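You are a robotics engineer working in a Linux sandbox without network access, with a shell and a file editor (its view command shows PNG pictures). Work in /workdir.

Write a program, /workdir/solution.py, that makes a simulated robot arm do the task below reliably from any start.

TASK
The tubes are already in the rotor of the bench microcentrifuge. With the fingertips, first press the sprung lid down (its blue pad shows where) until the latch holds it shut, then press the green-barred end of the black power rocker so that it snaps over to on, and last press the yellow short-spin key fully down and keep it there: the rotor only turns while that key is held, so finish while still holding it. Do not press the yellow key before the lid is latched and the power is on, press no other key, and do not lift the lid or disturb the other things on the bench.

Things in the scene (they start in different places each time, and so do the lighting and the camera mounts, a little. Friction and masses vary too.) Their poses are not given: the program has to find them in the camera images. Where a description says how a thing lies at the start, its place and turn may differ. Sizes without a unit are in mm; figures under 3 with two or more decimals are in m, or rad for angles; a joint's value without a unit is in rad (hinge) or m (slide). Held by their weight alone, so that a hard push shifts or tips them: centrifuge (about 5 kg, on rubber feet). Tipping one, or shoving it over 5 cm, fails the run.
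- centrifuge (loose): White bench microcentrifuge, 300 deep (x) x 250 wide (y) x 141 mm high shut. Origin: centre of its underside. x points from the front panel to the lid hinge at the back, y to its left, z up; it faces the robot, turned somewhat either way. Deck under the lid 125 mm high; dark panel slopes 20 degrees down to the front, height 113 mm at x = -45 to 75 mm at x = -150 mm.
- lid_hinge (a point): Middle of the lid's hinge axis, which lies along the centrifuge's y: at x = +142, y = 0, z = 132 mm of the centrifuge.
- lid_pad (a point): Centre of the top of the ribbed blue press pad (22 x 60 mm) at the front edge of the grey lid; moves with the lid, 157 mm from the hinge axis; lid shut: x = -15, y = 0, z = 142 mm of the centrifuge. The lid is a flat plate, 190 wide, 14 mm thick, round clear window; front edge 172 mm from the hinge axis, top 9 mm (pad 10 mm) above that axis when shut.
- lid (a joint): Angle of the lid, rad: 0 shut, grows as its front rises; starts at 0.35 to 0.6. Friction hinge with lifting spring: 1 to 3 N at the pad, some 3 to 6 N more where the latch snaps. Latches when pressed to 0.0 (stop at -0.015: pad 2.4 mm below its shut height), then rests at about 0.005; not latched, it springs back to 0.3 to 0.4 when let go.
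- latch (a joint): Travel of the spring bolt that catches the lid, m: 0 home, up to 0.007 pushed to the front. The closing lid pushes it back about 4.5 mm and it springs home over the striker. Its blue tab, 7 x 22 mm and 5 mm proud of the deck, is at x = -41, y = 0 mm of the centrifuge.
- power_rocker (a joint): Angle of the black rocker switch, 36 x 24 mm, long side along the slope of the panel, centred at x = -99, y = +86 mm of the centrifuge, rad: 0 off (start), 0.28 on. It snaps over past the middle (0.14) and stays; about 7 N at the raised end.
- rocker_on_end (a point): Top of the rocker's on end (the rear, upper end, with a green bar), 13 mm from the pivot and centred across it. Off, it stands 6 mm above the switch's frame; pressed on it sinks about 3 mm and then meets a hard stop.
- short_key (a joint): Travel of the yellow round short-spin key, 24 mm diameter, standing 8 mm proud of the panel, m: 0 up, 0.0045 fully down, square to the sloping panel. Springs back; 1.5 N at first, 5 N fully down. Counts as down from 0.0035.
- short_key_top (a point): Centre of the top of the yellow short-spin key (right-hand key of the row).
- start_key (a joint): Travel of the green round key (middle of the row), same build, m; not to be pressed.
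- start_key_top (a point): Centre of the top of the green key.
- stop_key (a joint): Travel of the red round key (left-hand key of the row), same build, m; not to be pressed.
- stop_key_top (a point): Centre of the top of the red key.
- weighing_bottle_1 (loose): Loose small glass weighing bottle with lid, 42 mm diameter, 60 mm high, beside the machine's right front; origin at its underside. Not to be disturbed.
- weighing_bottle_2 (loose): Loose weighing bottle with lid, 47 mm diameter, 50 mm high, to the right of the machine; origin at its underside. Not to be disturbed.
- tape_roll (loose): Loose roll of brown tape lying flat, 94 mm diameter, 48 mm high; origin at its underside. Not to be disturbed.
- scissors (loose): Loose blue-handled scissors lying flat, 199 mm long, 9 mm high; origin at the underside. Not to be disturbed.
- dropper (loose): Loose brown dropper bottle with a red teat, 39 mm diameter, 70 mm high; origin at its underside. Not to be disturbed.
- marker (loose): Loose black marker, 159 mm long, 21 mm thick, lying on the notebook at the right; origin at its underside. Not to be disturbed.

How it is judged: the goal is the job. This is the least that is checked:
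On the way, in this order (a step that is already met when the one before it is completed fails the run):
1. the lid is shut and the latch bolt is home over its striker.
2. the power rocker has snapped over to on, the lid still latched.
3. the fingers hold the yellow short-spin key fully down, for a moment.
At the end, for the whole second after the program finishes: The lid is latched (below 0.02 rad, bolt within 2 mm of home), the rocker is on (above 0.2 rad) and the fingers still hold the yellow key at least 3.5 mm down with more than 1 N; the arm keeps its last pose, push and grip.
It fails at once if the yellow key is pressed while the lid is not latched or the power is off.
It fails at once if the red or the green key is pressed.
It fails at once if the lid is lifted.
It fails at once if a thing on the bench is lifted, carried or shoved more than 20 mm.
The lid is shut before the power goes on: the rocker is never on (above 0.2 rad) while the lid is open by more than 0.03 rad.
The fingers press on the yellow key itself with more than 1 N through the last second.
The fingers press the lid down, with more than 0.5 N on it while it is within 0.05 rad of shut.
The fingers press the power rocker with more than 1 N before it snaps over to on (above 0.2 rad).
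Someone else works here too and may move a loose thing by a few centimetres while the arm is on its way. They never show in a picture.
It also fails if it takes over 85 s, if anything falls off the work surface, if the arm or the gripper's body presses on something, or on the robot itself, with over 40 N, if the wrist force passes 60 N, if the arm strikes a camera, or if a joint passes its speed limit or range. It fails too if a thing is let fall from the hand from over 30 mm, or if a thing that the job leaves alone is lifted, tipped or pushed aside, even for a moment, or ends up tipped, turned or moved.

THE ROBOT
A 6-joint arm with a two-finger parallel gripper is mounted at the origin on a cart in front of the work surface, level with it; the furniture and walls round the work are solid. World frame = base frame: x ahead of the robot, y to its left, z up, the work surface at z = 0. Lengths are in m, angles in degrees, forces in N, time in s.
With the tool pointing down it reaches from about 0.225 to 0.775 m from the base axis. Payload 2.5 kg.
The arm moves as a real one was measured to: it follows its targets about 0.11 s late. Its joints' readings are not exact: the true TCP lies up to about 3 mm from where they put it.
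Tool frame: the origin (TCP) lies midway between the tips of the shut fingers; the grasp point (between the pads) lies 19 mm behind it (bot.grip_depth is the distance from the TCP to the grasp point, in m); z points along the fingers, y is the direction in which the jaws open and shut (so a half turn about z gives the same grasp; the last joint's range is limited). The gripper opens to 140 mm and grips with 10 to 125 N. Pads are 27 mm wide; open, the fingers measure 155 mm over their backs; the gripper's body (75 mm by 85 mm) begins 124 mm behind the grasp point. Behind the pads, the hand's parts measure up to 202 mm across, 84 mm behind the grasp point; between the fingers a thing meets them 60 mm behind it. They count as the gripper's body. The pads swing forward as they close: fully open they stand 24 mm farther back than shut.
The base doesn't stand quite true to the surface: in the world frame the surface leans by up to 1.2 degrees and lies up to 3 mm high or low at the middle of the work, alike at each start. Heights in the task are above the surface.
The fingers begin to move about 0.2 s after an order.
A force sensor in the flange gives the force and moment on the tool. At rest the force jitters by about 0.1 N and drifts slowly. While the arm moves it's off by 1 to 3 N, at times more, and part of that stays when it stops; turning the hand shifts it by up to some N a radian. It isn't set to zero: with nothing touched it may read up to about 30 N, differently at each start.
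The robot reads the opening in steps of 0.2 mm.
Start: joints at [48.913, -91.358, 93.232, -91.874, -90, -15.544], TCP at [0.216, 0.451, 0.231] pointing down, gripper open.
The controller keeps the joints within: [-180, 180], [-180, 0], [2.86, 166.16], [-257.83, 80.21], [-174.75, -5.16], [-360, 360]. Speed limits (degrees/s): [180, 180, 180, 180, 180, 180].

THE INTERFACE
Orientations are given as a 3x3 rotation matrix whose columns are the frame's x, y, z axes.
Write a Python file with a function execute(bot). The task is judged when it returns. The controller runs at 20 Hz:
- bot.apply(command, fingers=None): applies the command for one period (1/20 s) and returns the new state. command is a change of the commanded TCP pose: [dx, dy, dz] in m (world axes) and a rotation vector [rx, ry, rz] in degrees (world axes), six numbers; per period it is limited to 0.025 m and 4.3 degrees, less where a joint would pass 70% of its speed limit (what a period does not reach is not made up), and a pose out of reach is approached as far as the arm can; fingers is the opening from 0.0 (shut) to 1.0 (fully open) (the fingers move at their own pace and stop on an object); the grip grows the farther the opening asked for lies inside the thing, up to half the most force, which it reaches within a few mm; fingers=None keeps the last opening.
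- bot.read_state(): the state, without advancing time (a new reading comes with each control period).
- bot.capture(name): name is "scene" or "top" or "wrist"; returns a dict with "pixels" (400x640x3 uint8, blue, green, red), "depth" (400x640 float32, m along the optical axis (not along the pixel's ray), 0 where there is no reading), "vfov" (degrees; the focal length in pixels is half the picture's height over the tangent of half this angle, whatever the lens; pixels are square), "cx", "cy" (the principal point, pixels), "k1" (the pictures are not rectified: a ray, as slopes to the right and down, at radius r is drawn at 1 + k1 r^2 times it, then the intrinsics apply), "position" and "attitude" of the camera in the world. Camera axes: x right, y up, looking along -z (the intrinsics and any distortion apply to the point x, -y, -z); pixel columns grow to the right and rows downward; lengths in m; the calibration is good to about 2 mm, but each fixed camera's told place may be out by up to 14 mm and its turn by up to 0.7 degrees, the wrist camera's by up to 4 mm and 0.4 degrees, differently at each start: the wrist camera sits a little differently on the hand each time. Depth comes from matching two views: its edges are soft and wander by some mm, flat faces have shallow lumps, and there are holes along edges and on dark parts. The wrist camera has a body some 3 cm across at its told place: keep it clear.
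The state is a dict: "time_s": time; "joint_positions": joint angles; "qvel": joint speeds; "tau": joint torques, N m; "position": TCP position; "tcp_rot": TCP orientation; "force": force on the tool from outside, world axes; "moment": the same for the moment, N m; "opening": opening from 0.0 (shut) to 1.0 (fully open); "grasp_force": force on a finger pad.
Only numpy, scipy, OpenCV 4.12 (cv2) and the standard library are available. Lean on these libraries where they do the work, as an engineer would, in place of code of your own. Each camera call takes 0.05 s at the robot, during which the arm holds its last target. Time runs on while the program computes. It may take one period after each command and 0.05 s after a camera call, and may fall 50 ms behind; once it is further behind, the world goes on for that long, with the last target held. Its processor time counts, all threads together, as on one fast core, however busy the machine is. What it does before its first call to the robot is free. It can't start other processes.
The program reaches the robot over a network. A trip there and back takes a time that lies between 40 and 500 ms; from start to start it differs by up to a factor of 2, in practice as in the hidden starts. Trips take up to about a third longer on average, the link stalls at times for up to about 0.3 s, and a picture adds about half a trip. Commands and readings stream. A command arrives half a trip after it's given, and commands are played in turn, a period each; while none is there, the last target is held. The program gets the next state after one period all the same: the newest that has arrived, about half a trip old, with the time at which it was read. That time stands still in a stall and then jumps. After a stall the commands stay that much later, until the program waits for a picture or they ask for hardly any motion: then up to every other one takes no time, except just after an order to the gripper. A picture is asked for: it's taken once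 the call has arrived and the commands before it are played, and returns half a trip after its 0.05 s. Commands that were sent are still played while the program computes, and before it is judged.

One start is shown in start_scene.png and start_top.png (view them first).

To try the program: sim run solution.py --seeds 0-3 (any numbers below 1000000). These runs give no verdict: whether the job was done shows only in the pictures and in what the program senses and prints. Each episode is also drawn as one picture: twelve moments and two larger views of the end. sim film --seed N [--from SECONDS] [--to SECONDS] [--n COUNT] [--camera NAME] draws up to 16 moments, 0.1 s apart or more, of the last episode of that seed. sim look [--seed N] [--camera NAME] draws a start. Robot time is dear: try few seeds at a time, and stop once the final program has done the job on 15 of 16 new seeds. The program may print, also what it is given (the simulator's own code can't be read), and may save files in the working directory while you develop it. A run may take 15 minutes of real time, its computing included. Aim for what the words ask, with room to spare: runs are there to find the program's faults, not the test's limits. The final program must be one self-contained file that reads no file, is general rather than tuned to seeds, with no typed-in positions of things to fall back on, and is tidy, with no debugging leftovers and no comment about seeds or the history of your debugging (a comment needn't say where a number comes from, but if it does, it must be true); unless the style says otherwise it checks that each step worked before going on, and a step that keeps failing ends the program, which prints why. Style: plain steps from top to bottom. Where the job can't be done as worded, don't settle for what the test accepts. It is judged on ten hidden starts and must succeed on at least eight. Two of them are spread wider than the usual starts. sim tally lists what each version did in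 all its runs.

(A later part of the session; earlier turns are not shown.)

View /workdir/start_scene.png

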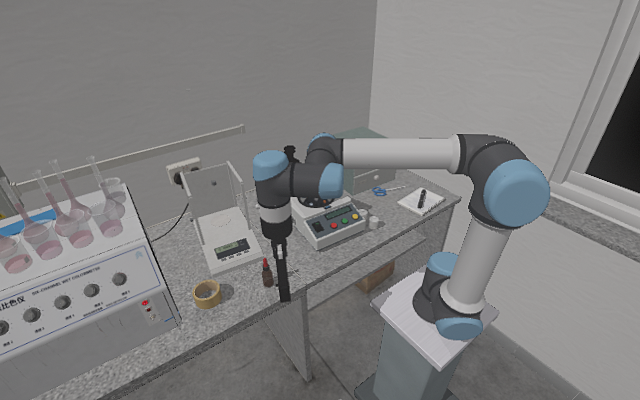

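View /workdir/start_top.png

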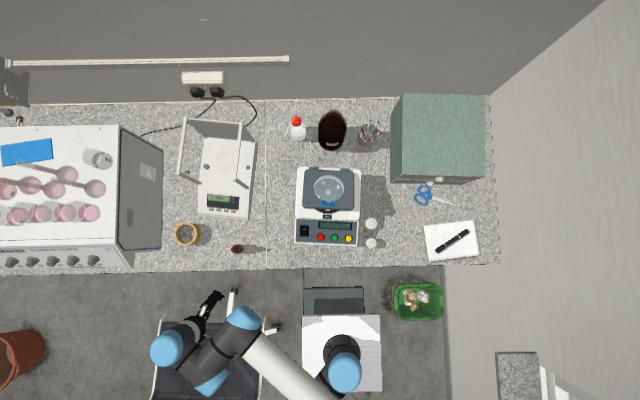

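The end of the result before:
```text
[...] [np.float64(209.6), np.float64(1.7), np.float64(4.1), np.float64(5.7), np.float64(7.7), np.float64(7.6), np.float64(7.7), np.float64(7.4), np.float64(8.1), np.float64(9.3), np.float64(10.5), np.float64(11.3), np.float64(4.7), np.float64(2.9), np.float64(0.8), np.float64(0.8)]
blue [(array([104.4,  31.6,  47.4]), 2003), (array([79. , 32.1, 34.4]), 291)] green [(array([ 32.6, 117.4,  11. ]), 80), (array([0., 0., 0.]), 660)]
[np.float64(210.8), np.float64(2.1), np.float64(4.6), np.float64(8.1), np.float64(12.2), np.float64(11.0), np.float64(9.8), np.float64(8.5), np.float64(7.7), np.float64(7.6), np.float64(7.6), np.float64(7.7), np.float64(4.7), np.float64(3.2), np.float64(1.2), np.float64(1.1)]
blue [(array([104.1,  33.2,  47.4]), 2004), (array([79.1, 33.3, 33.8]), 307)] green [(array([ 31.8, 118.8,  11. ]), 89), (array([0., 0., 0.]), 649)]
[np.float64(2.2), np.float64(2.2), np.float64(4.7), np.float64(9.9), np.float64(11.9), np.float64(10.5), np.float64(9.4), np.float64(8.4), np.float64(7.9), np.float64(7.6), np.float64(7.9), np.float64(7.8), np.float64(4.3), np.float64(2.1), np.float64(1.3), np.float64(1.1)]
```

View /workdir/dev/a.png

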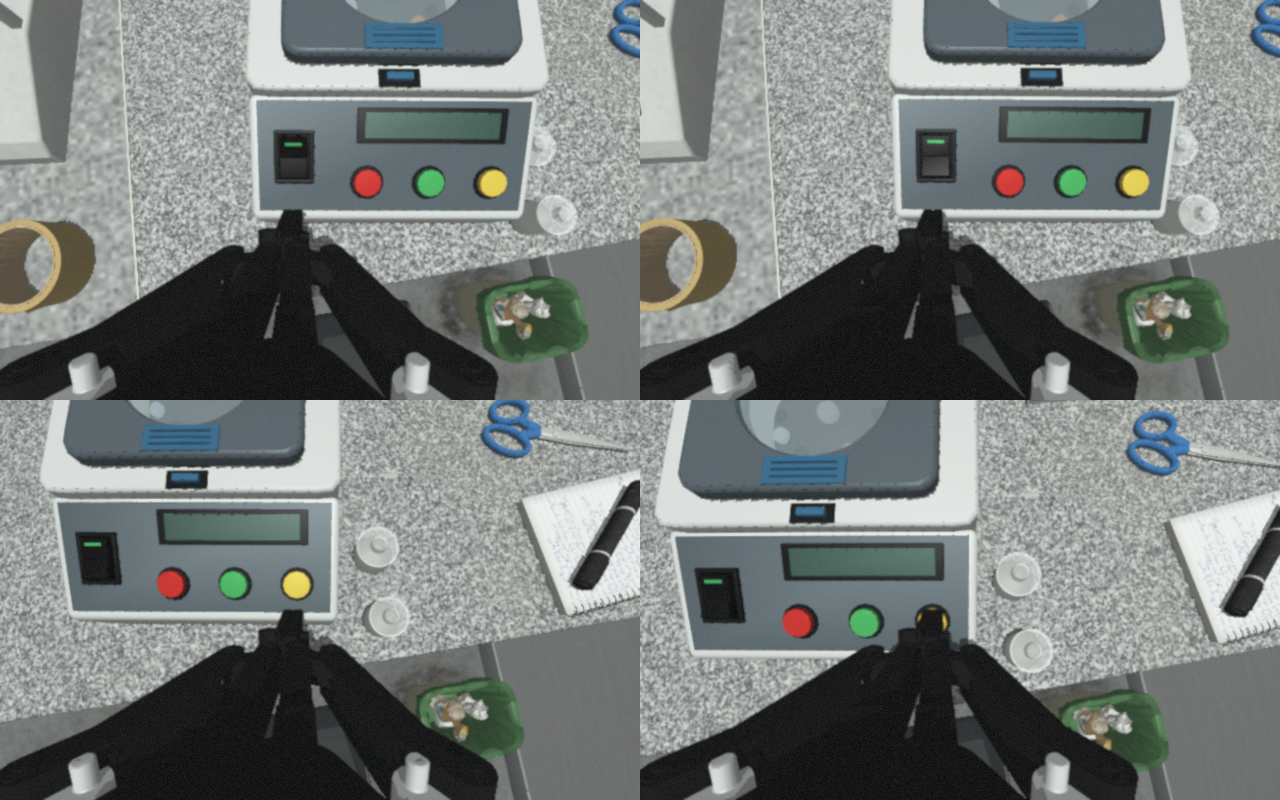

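```bash
cd /workdir; cat > solution.py <<'E'
"""Shut the centrifuge's lid, switch the power on and hold the yellow short-spin key.

The row of red, green and yellow keys gives the machine's pose, afresh before every press.
Each press is made with the shut fingertips and ends, by feel, on the part's hard stop.
Lengths are in m, angles in rad and forces in N.
"""
import itertools

import cv2
import numpy as np
from scipy.spatial.transform import Rotation

# The centrifuge, in its own frame. The places of the keys and the height of the
# switched-on rocker were measured with the wrist camera.
SLOPE = np.radians(20)
UP_PANEL = np.array([np.cos(SLOPE), 0, np.sin(SLOPE)])
OFF_PANEL = np.array([-np.sin(SLOPE), 0, np.cos(SLOPE)])
KEY_PITCH = 0.055
KEY_TRAVEL = 0.0045
GREEN_KEY = np.array([-0.121, -0.033, 0.095])
RED_KEY = GREEN_KEY + [0, KEY_PITCH, 0]
YELLOW_KEY = GREEN_KEY - [0, KEY_PITCH, 0]
ROCKER_TOP = np.array([-0.1015, 0.086, 0.101])      # over the pivot
HINGE = np.array([0.142, 0, 0.132])
PAD_FROM_HINGE = np.array([-0.157, 0, 0.010])
LID_TOP = 0.141
LID_STOP_ANGLE = -0.015
LID_CLEAR_ANGLE = 0.9                               # well above the open lid
HUES = {"red": (0, 10), "green": (68, 14), "yellow": (27, 9)}   # OpenCV hue: middle, half range

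# Poses of the hand, in the centrifuge's frame. The wrist camera is on the far side.
HAND_DOWN = Rotation.from_euler("x", np.pi)
HAND_TO_PANEL = Rotation.from_euler("y", -SLOPE) * HAND_DOWN
OVERVIEW = np.array([-0.18, 0, 0.29])
KEY_VIEW = YELLOW_KEY - 0.035 * UP_PANEL + 0.035 * OFF_PANEL
ROCKER_VIEW = np.array([KEY_VIEW[0], ROCKER_TOP[1], KEY_VIEW[2]])
PAD_AIM = np.array([0.008, 0, 0])           # puts the 27 mm tip's front edge on the pad
ROCKER_AIM = ROCKER_TOP + 0.0215 * UP_PANEL  # keeps the whole tip behind the pivot
HOVER = 0.025

# Pressing.
FIRM = 13.0             # more than any spring or snap takes: the part is on its stop
HOLD = 15.0
STIFFNESS = 35000.0     # N/m, at the stiff end of what the arm shows against a stop
LEAD = 0.0006           # how far the target may run ahead of the delayed readings
CREEP = 0.0001          # per period
FIRST_MARGIN = 0.007    # the creep starts this far short of a stop known only by sight
LATER_MARGIN = 0.004    # the same, once a touch has shown the camera's error in range
OVERRUN = 0.010         # a press gives up this far beyond the expected stop
PERIOD = 0.05
TRIES = 3


class StepFailed(Exception):
    """A step cannot be done; the message says why."""


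class Machine:
    """The centrifuge's pose, from the tops of its three keys."""

    def __init__(self, red, green, yellow):
        left = (red - yellow) / np.linalg.norm(red - yellow)
        back = np.cross(left, [0, 0, 1])
        back /= np.linalg.norm(back)
        self.turn = Rotation.from_matrix(np.column_stack([back, left, np.cross(back, left)]))
        self.origin = (red + green + yellow) / 3 - self.turn.apply(GREEN_KEY)

    def to_world(self, points):
        return self.origin + self.turn.apply(points)

    def to_local(self, points):
        return self.turn.inv().apply(points - self.origin)


class Arm:
    """Keeps track of the commanded pose. The fingers stay shut."""

    def __init__(self, bot):
        self.bot = bot
        self.state = bot.read_state()
        self.position = np.array(self.state["position"])
        self.turn = Rotation.from_matrix(self.state["tcp_rot"])
        self.force_zero = np.zeros(3)

    @property
    def forward(self):
        return self.turn.apply([0, 0, 1])

    @property
    def push(self):
        """The force with which the fingertips press along the fingers."""
        return (self.force_zero - self.state["force"]) @ self.forward

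    def step(self, position, turn):
        spin = (turn * self.turn.inv()).as_rotvec(degrees=True)
        self.state = self.bot.apply(np.r_[position - self.position, spin], 0.0)
        self.position, self.turn = position, turn

    def move(self, position, turn, speed=0.22):
        start, start_turn = self.position, self.turn
        spin = (turn * start_turn.inv()).as_rotvec()
        seconds = max(np.linalg.norm(position - start) / speed, np.linalg.norm(spin) / 0.6, 0.4)
        for share in smooth_ramp(seconds):
            self.step(start + share * (position - start),
                      Rotation.from_rotvec(share * spin) * start_turn)

    def wait(self, seconds):
        """Hold the target; returns the mean force reading."""
        forces = []
        for _ in range(round(seconds / PERIOD)):
            self.step(self.position, self.turn)
            forces.append(self.state["force"])
        return np.mean(forces, axis=0)

    def settle(self):
        """Wait until the readings show the arm at its target."""
        for _ in range(round(3.0 / PERIOD)):
            self.wait(PERIOD)
            if np.linalg.norm(self.state["position"] - self.position) < 0.0015:
                self.wait(0.3)
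                return
        raise StepFailed("the arm does not reach its target")


def smooth_ramp(seconds):
    """One value per period, rising to 1 with a soft start and end."""
    t = np.linspace(0, 1, int(np.ceil(seconds / PERIOD)) + 1)[1:]
    return t * t * (3 - 2 * t)


# Seeing

def world_points(picture, mask):
    """World points of the masked pixels that have a depth reading."""
    rows, columns = np.nonzero(mask & (picture["depth"] > 0))
    if len(rows) == 0:
        return np.empty((0, 3))
    focal = mask.shape[0] / 2 / np.tan(np.radians(picture["vfov"]) / 2)
    intrinsics = np.array([[focal, 0, picture["cx"]], [0, focal, picture["cy"]], [0, 0, 1]])
    pixels = np.column_stack([columns, rows]).astype(float)[:, None]
    slopes = cv2.undistortPoints(pixels, intrinsics, np.array([picture["k1"], 0, 0, 0]))[:, 0]
    rays = np.column_stack([slopes[:, 0], -slopes[:, 1], -np.ones(len(rows))])
    in_camera = rays * picture["depth"][rows, columns, None]
    return picture["position"] + in_camera @ np.transpose(picture["attitude"])


def colour_spots(picture, colour):
    """World centres of the patches of one colour."""
    hue, saturation, value = cv2.split(cv2.cvtColor(picture["pixels"], cv2.COLOR_BGR2HSV))
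    middle, half_range = HUES[colour]
    hue_error = np.abs((hue.astype(int) - middle + 90) % 180 - 90)
    mask = (hue_error <= half_range) & (saturation > 85) & (value > 45)
    count, labels, stats, _ = cv2.connectedComponentsWithStats(mask.astype(np.uint8))
    patches = [world_points(picture, labels == i) for i in range(1, count)
               if stats[i, cv2.CC_STAT_AREA] >= 10]
    return [np.median(patch, axis=0) for patch in patches if len(patch) >= 4]


def find_machine(picture, tolerance):
    """The machine whose evenly spaced row of keys is in the picture, or None."""
    def misfit(row):
        red, green, yellow = row
        return max(np.linalg.norm((red + yellow) / 2 - green),
                   abs(np.linalg.norm(red - yellow) / 2 - KEY_PITCH))

    rows = itertools.product(*(colour_spots(picture, colour) for colour in HUES))
    best = min(rows, key=misfit, default=None)
    if best is None or misfit(best) > tolerance:
        return None
    return Machine(*best)


def look(arm, machine, view, hand):
    """Go to a view and find the machine again, following it if it has been moved.

    Returns the machine and the points seen, in its frame. Zeroes the force reading.
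    """
    retreat = np.zeros(3)
    for _ in range(2 * TRIES):
        arm.move(machine.to_world(view + retreat), machine.turn * hand)
        arm.wait(0.3)
        picture = arm.bot.capture("wrist")
        seen = find_machine(picture, tolerance=0.002)
        if seen is None:
            retreat += [-0.025, 0, 0.02]    # the fingers may be hiding a key
            continue
        shift = np.linalg.norm(seen.to_world(view) - machine.to_world(view))
        machine = seen
        if shift < 0.012:
            arm.settle()
            arm.force_zero = arm.wait(0.25)
            return machine, machine.to_local(world_points(picture, picture["depth"] < 0.7))
    raise StepFailed("the wrist camera gets no steady view of the keys")


def lid_is_shut(points):
    """Whether the front of the lid, either side of the pad, lies at its shut height."""
    x, y, z = points.T
    heights = z[(np.abs(x + 0.012) < 0.010) & (np.abs(np.abs(y) - 0.055) < 0.020)]
    return len(heights) > 50 and np.mean(np.abs(heights - LID_TOP) < 0.006) > 0.7


def rocker_is_on(points):
    """Whether the rocker's rear end lies lower on the panel than its front end."""
    offsets = points - ROCKER_TOP
    along, height = offsets @ UP_PANEL, offsets @ OFF_PANEL
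    on_top = (np.abs(along) < 0.015) & (np.abs(offsets[:, 1]) < 0.009) & (np.abs(height) < 0.009)
    return on_top.sum() > 40 and np.polyfit(along[on_top], height[on_top], 1)[0] < -0.04


def keys_are_in_place(picture, machine):
    """Whether the red and green keys are still where the machine's pose puts them."""
    return all(any(np.linalg.norm(spot - machine.to_world(key)) < 0.007
                   for spot in colour_spots(picture, colour))
               for colour, key in (("red", RED_KEY), ("green", GREEN_KEY)))


# Pressing

def creep_to_stop(arm, stop):
    """Advance along the fingers until the push stays firm.

    The target never leads the last reading by much, which bounds the force however late
    the readings come. Returns how far beyond `stop` the part bottomed, or None if it did not.
    """
    arm.settle()
    start, start_reading = arm.position, arm.state["position"]
    limit = (stop - start) @ arm.forward + OVERRUN
    depth, firm_for = 0.0, 0.0
    for _ in range(round(25.0 / PERIOD)):
        if arm.push > FIRM:
            firm_for += PERIOD
        else:
            firm_for = 0.0
            reached = (arm.state["position"] - start_reading) @ arm.forward
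            allowed = reached + LEAD + max(arm.push, 0) / STIFFNESS
            depth = np.clip(allowed, depth, depth + CREEP)
        if firm_for > 0.8:
            return (arm.state["position"] - stop) @ arm.forward
        if depth > limit:
            break
        arm.step(start + depth * arm.forward, arm.turn)
    return None


def press_on_panel(arm, machine, stop, range_error):
    """Press squarely on the panel, down to a stop given in the machine's frame."""
    hand = machine.turn * HAND_TO_PANEL
    arm.move(machine.to_world(stop + HOVER * OFF_PANEL), hand, speed=0.1)
    arm.move(machine.to_world(stop + (LATER_MARGIN - range_error) * OFF_PANEL), hand, speed=0.025)
    return creep_to_stop(arm, machine.to_world(stop - range_error * OFF_PANEL)) is not None


def lift_off_panel(arm):
    arm.move(arm.position - HOVER * arm.forward, arm.turn, speed=0.05)


def over_pad(machine, angle):
    """Where the TCP is when it holds the lid at an angle."""
    return machine.to_world(HINGE + Rotation.from_euler("y", angle).apply(PAD_FROM_HINGE) + PAD_AIM)


def follow_pad(arm, machine, start_angle, end_angle, seconds):
    for share in smooth_ramp(seconds):
        arm.step(over_pad(machine, start_angle + share * (end_angle - start_angle)), arm.turn)


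# The steps

def find_roughly(bot):
    for camera in ("top", "scene") * TRIES:
        machine = find_machine(bot.capture(camera), tolerance=0.012)
        if machine is not None:
            return machine
    raise StepFailed("the fixed cameras do not show the centrifuge's keys")


def shut_lid(arm, machine):
    """Returns the machine, and how much farther off the lid's stop was than it looked."""
    nearly_shut = LID_STOP_ANGLE + FIRST_MARGIN / np.linalg.norm(PAD_FROM_HINGE)
    machine, _ = look(arm, machine, OVERVIEW, HAND_DOWN)
    for _ in range(TRIES):
        arm.move(over_pad(machine, LID_CLEAR_ANGLE), machine.turn * HAND_DOWN)
        follow_pad(arm, machine, LID_CLEAR_ANGLE, nearly_shut, seconds=2.5)
        range_error = creep_to_stop(arm, over_pad(machine, LID_STOP_ANGLE))
        arm.move(over_pad(machine, 2 * nearly_shut), arm.turn, speed=0.03)
        follow_pad(arm, machine, 2 * nearly_shut, LID_CLEAR_ANGLE, seconds=1.2)
        machine, points = look(arm, machine, OVERVIEW, HAND_DOWN)
        if range_error is not None and lid_is_shut(points):
            return machine, range_error
        print("The lid is not confirmed latched.")
    raise StepFailed("the lid does not latch")


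def switch_on(arm, machine, range_error):
    machine, _ = look(arm, machine, ROCKER_VIEW, HAND_TO_PANEL)
    for _ in range(TRIES):
        press_on_panel(arm, machine, ROCKER_AIM, range_error)
        lift_off_panel(arm)
        machine, points = look(arm, machine, ROCKER_VIEW, HAND_TO_PANEL)
        if rocker_is_on(points):
            return machine
        print("The rocker is not confirmed on.")
    raise StepFailed("the rocker does not snap over to on")


def hold_yellow_key(arm, machine, range_error):
    for _ in range(TRIES):
        machine, _ = look(arm, machine, KEY_VIEW, HAND_TO_PANEL)
        if press_on_panel(arm, machine, YELLOW_KEY - KEY_TRAVEL * OFF_PANEL, range_error):
            arm.move(arm.position + (HOLD - arm.push) / STIFFNESS * arm.forward, arm.turn)
            in_place = keys_are_in_place(arm.bot.capture("wrist"), machine)
            arm.wait(1.0)
            if in_place and arm.push > 0.75 * FIRM:
                return
        print("The yellow key is not confirmed down.")
        lift_off_panel(arm)
    raise StepFailed("the yellow key cannot be held down")


def execute(bot):
    arm = Arm(bot)
    try:
        machine = find_roughly(bot)
        machine, range_error = shut_lid(arm, machine)
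        print("Lid latched.")
        machine = switch_on(arm, machine, range_error)
        print("Power on.")
        hold_yellow_key(arm, machine, range_error)
        print(f"Holding the yellow key down with {arm.push:.0f} N.")
    except StepFailed as reason:
        print(f"Stopped: {reason}.")
E
cat > dev/tail.py <<'E'

# ---- development logging
import pickle,time
_log={'pics':[],'press':[]}
_fm,_cr,_ex,_ro=find_machine,creep_to_stop,execute,rocker_is_on
def find_machine(p,tolerance):
    m=_fm(p,tolerance); _log['pics'].append(p)
    print('  t=%.1f see'%_B.read_state()['time_s'],None if m is None else (np.round(m.to_world(GREEN_KEY)*1e3,1),round(m.turn.as_euler('zyx',degrees=True)[0],1))); return m
def rocker_is_on(points):
    o=points-ROCKER_TOP; a,h=o@UP_PANEL,o@OFF_PANEL; m=(abs(a)<.015)&(abs(o[:,1])<.009)&(abs(h)<.009)
    print('  rocker n',m.sum(),'slope %.3f'%np.polyfit(a[m],h[m],1)[0]); return _ro(points)
def creep_to_stop(arm,stop):
    L=[]; st=arm.step; t0=arm.state['time_s']
    def step(p,r): st(p,r); L.append((arm.state['time_s'],(p-stop)@arm.forward*1e3,(arm.state['position']-stop)@arm.forward*1e3,arm.push))
    arm.step=step; r=_cr(arm,stop); del arm.step; L=np.array(L); _log['press'].append(L)
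    soft=[round(float(np.median(L[m,3])),1) if (m:=abs(L[:,2]-L[-1,2]+k)<.3).any() else None for k in (3.5,2.5,1.5)]
    print('  creep %.1f s, err'%(arm.state['time_s']-t0),r and round(r*1e3,1),'peak %.1f'%L[:,3].max(),'before stop',soft); return r
def execute(bot):
    global _B; _B=bot
    _ex(bot); pickle.dump(_log,open('/workdir/dev/log_%d.pkl'%(time.time()*10),'wb'))
E
cat solution.py dev/tail.py > dev/logged.py; sim run dev/logged.py --seeds 4-7
```

```text
seed 4: ran (45.41 s)
  peaks (forces smoothed over 0.04 s; joint_speed as a share of its limit): {'wrist_N': 29.87, 'joint_speed': 0.48}
  printed:
      t=0.5 see (array([492. ,  40.5,  82.1]), np.float64(-7.9))
      t=3.8 see (array([504.8,  34. ,  90. ]), np.float64(-6.0))
      t=5.3 see (array([504.7,  33.9,  89.7]), np.float64(-6.1))
      creep 6.4 s, err -3.0 peak 16.2 before stop [1.5, 3.9, 4.2]
      t=19.7 see (array([504.6,  34. ,  89.9]), np.float64(-6.1))
    Lid latched.
      t=22.3 see (array([506.8,  34.3,  91.8]), np.float64(-6.0))
      creep 5.6 s, err -0.3 peak 24.7 before stop [2.6, 1.7, 0.2]
      t=32.0 see (array([506.7,  34.1,  91.8]), np.float64(-5.9))
      rocker n 730 slope -0.176
    Power on.
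      t=34.6 see (array([504.4,  33.1,  90.9]), np.float64(-6.3))
      creep 5.3 s, err -0.6 peak 27.8 before stop [2.6, 3.3, 4.2]
    Holding the yellow key down with 20 N.
seed 5: ran (49.22 s)
  peaks (forces smoothed over 0.04 s; joint_speed as a share of its limit): {'wrist_N': 30.04, 'joint_speed': 0.48}
  printed:
      t=0.6 see (array([486.7, -12.4,  83.8]), np.float64(-20.0))
      t=4.2 see (array([493.2, -16.9,  91.5]), np.float64(-19.4))
      t=5.9 see (array([493.1, -17.1,  91.7]), np.float64(-19.6))
      creep 8.4 s, err -0.9 peak 17.9 before stop [1.6, 3.9, 4.0]
      t=22.4 see (array([493.2, -17.1,  91.3]), np.float64(-19.4))
    Lid latched.
      t=25.1 see (array([493.6, -16.1,  93.8]), np.float64(-19.4))
      creep 5.8 s, err -0.6 peak 25.0 before stop [3.8, 1.9, -0.1]
      t=35.2 see (array([493.7, -16.1,  93.9]), np.float64(-19.4))
      rocker n 746 slope -0.171
    Power on.
      t=38.0 see (array([492.2, -17.2,  93.2]), np.float64(-19.7))
      creep 5.1 s, err -1.1 peak 27.7 before stop [3.3, 4.1, 4.8]
    Holding the yellow key down with 21 N.
seed 6: ran (49.15 s)
  peaks (forces smoothed over 0.04 s; joint_speed as a share of its limit): {'wrist_N': 33.9, 'joint_speed': 0.45}
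  printed:
      t=0.5 see (array([462.9,  32.9,  97.7]), np.float64(5.4))
      t=3.6 see (array([464.4,  37.8,  99.1]), np.float64(4.8))
      creep 12.5 s, err 5.6 peak 18.2 before stop [1.1, 3.4, 3.2]
      t=24.4 see (array([464.5,  37.7,  99.1]), np.float64(4.7))
    Lid latched.
      t=27.0 see (array([463.8,  38.6,  99.1]), np.float64(4.9))
      creep 4.5 s, err -1.4 peak 32.2 before stop [3.6, 1.8, -0.0]
      t=36.0 see (array([463.9,  38.6,  99.1]), np.float64(4.9))
      rocker n 729 slope -0.167
    Power on.
      t=38.4 see (array([461.8,  35.9,  98.6]), np.float64(4.5))
      creep 4.6 s, err -1.3 peak 29.6 before stop [2.7, 3.7, 4.8]
    Holding the yellow key down with 20 N.
seed 7: ran (51.06 s)
  peaks (forces smoothed over 0.04 s; joint_speed as a share of its limit): {'wrist_N': 31.12, 'joint_speed': 0.45}
  printed:
      t=0.8 see (array([457.7,  93.1,  88.8]), np.float64(-17.0))
      t=4.3 see (array([453.9,  93.9,  94.6]), np.float64(-16.2))
      t=5.9 see (array([453.9,  93.9,  94.4]), np.float64(-16.5))
      creep 9.2 s, err 0.4 peak 18.2 before stop [2.0, 3.4, 3.1]
      t=23.2 see (array([453.9,  94.1,  94.5]), np.float64(-16.2))
    Lid latched.
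      t=25.9 see (array([455. ,  94.9,  96.2]), np.float64(-16.3))
      creep 6.4 s, err -0.2 peak 24.4 before stop [2.9, 0.9, -0.2]
      t=36.8 see (array([455. ,  94.8,  96.2]), np.float64(-16.2))
      rocker n 754 slope -0.181
    Power on.
      t=39.3 see (array([452.7,  94.1,  95.1]), np.float64(-16.4))
      creep 5.7 s, err -0.4 peak 28.1 before stop [2.4, 3.5, 4.2]
    Holding the yellow key down with 20 N.
seed 4 drawn, picture: /workdir/pics/film_8_4.png
seed 5 drawn, picture: /workdir/pics/film_8_5.png
seed 6 drawn, picture: /workdir/pics/film_8_6.png
seed 7 drawn, picture: /workdir/pics/film_8_7.png
4 run
```

View /workdir/pics/film_8_5.png

```bash
cd /workdir; python3 -c "
import pickle,glob,numpy as np
np.set_printoptions(precision=2,suppress=True,threshold=99999)
f=sorted(glob.glob('dev/log_*'))
L=pickle.load(open(f[2],'rb'))['press']
print(L[0][-60::3]);print(L[1][-40:]);print(L[2][-40:])
"
```

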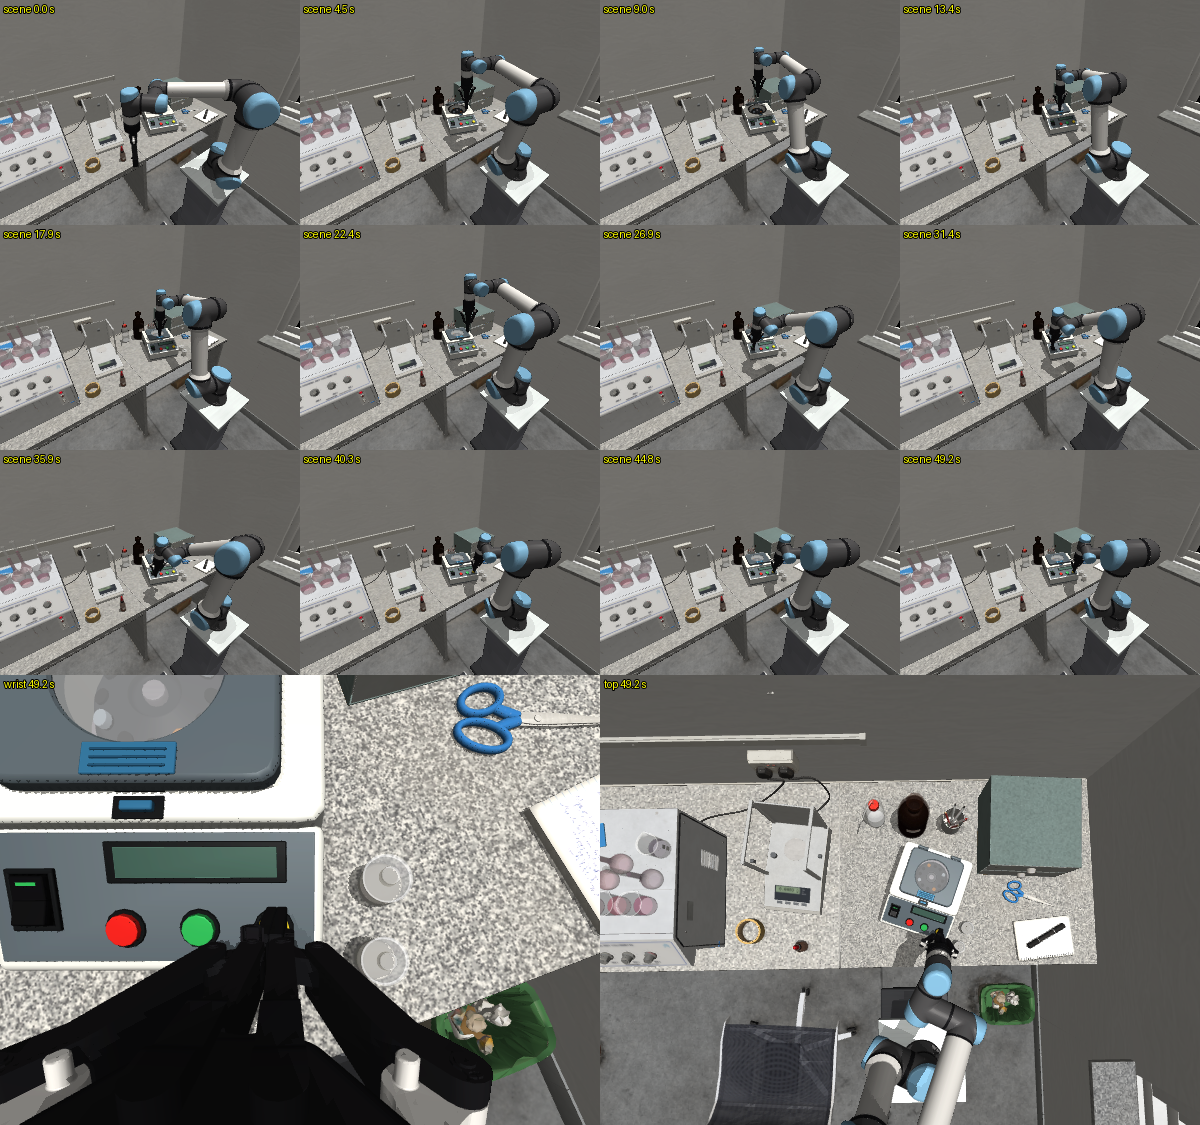

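```text
[[16.43 -0.78 -1.96  3.44]
 [16.57 -0.68 -1.79  3.63]
 [16.72 -0.53 -1.63  3.21]
 [16.86 -0.31 -1.33  3.18]
 [17.   -0.01 -1.09  3.4 ]
 [17.15  0.15 -0.98  2.98]
 [17.3   0.22 -0.88  3.31]
 [17.47  0.47 -0.63  2.98]
 [17.66  0.59 -0.53  2.81]
 [17.79  0.77 -0.28  3.02]
 [17.94  1.07 -0.03  3.46]
 [18.08  1.17  0.01  4.36]
 [18.26  1.3   0.08  6.97]
 [18.41  1.38  0.12  7.99]
 [18.53  1.52  0.19 11.32]
 [18.66  1.66  0.25 13.24]
 [18.81  1.66  0.28 14.17]
 [18.98  1.66  0.32 15.29]
 [19.1   1.66  0.34 16.02]
 [19.25  1.66  0.4  18.16]]
[[32.62 -0.42 -1.23 -0.38]
 [32.67 -0.32 -1.21 -0.06]
 [32.72 -0.31 -1.19 -0.33]
 [32.77 -0.29 -1.17 -0.56]
 [32.82 -0.26 -1.15 -0.12]
 [32.88 -0.25 -1.07 -0.38]
 [32.93 -0.17 -1.   -0.52]
 [32.98 -0.1  -0.96 -0.62]
 [33.03 -0.05 -0.91 -0.4 ]
 [33.12 -0.01 -0.85 -0.45]
 [33.17  0.05 -0.79  0.26]
 [33.22  0.12 -0.75  1.76]
 [33.27  0.2  -0.69  3.52]
 [33.32  0.3  -0.63  6.06]
 [33.37  0.4  -0.6   6.57]
 [33.42  0.49 -0.6   6.89]
 [33.47  0.5  -0.59  7.33]
 [33.5   0.52 -0.59  7.44]
 [33.55  0.53 -0.56  8.29]
 [33.6   0.58 -0.54  9.5 ]
 [33.65  0.64 -0.52 10.12]
 [33.7   0.68 -0.5  11.35]
 [33.75  0.73 -0.49 11.82]
 [33.8   0.75 -0.45 12.69]
 [33.85  0.82 -0.43 13.97]
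 [33.9   0.82 -0.39 15.24]
 [33.96  0.82 -0.34 17.12]
 [34.01  0.82 -0.31 18.47]
 [34.06  0.82 -0.3  18.88]
 [34.11  0.82 -0.29 19.55]
 [34.16  0.82 -0.28 19.81]
 [34.2   0.82 -0.28 20.4 ]
 [34.25  0.82 -0.25 21.1 ]
 [34.3   0.82 -0.24 21.5 ]
 [34.35  0.82 -0.22 22.43]
 [34.42  0.82 -0.21 23.06]
 [34.47  0.82 -0.19 23.41]
 [34.52  0.82 -0.19 24.2 ]
 [34.57  0.82 -0.18 24.09]
 [34.62  0.82 -0.17 24.35]]
[[44.99 -1.1  -1.89  4.31]
 [45.03 -1.08 -1.87  4.53]
 [45.08 -1.06 -1.82  4.34]
 [45.12 -1.01 -1.74  4.25]
 [45.17 -0.94 -1.65  4.23]
 [45.23 -0.85 -1.55  4.18]
 [45.3  -0.75 -1.44  4.02]
 [45.35 -0.65 -1.39  4.64]
 [45.4  -0.58 -1.34  4.45]
 [45.45 -0.54 -1.33  4.83]
 [45.48 -0.51 -1.31  4.89]
 [45.5  -0.49 -1.3   4.22]
 [45.55 -0.49 -1.27  4.62]
 [45.6  -0.46 -1.24  4.64]
 [45.65 -0.43 -1.21  4.4 ]
 [45.7  -0.41 -1.2   4.77]
 [45.8  -0.38 -1.14  4.65]
 [45.85 -0.33 -1.1   4.8 ]
 [45.9  -0.28 -1.04  4.79]
 [45.92 -0.22 -1.    4.99]
 [45.96 -0.18 -0.96  5.73]
 [46.01 -0.12 -0.9   8.53]
 [46.06 -0.02 -0.86  9.91]
 [46.11  0.08 -0.81 11.41]
 [46.19  0.18 -0.77 13.55]
 [46.24  0.18 -0.75 13.68]
 [46.29  0.18 -0.74 14.17]
 [46.34  0.18 -0.73 14.86]
 [46.39  0.18 -0.71 15.24]
 [46.44  0.18 -0.7  15.75]
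 [46.49  0.18 -0.66 17.29]
 [46.54  0.18 -0.62 18.25]
 [46.59  0.18 -0.59 19.54]
 [46.64  0.18 -0.55 21.12]
 [46.69  0.18 -0.52 23.01]
 [46.74  0.18 -0.46 24.79]
 [46.79  0.18 -0.44 25.77]
 [46.85  0.18 -0.41 27.09]
 [46.9   0.18 -0.39 27.46]
 [46.95  0.18 -0.38 28.05]]
```

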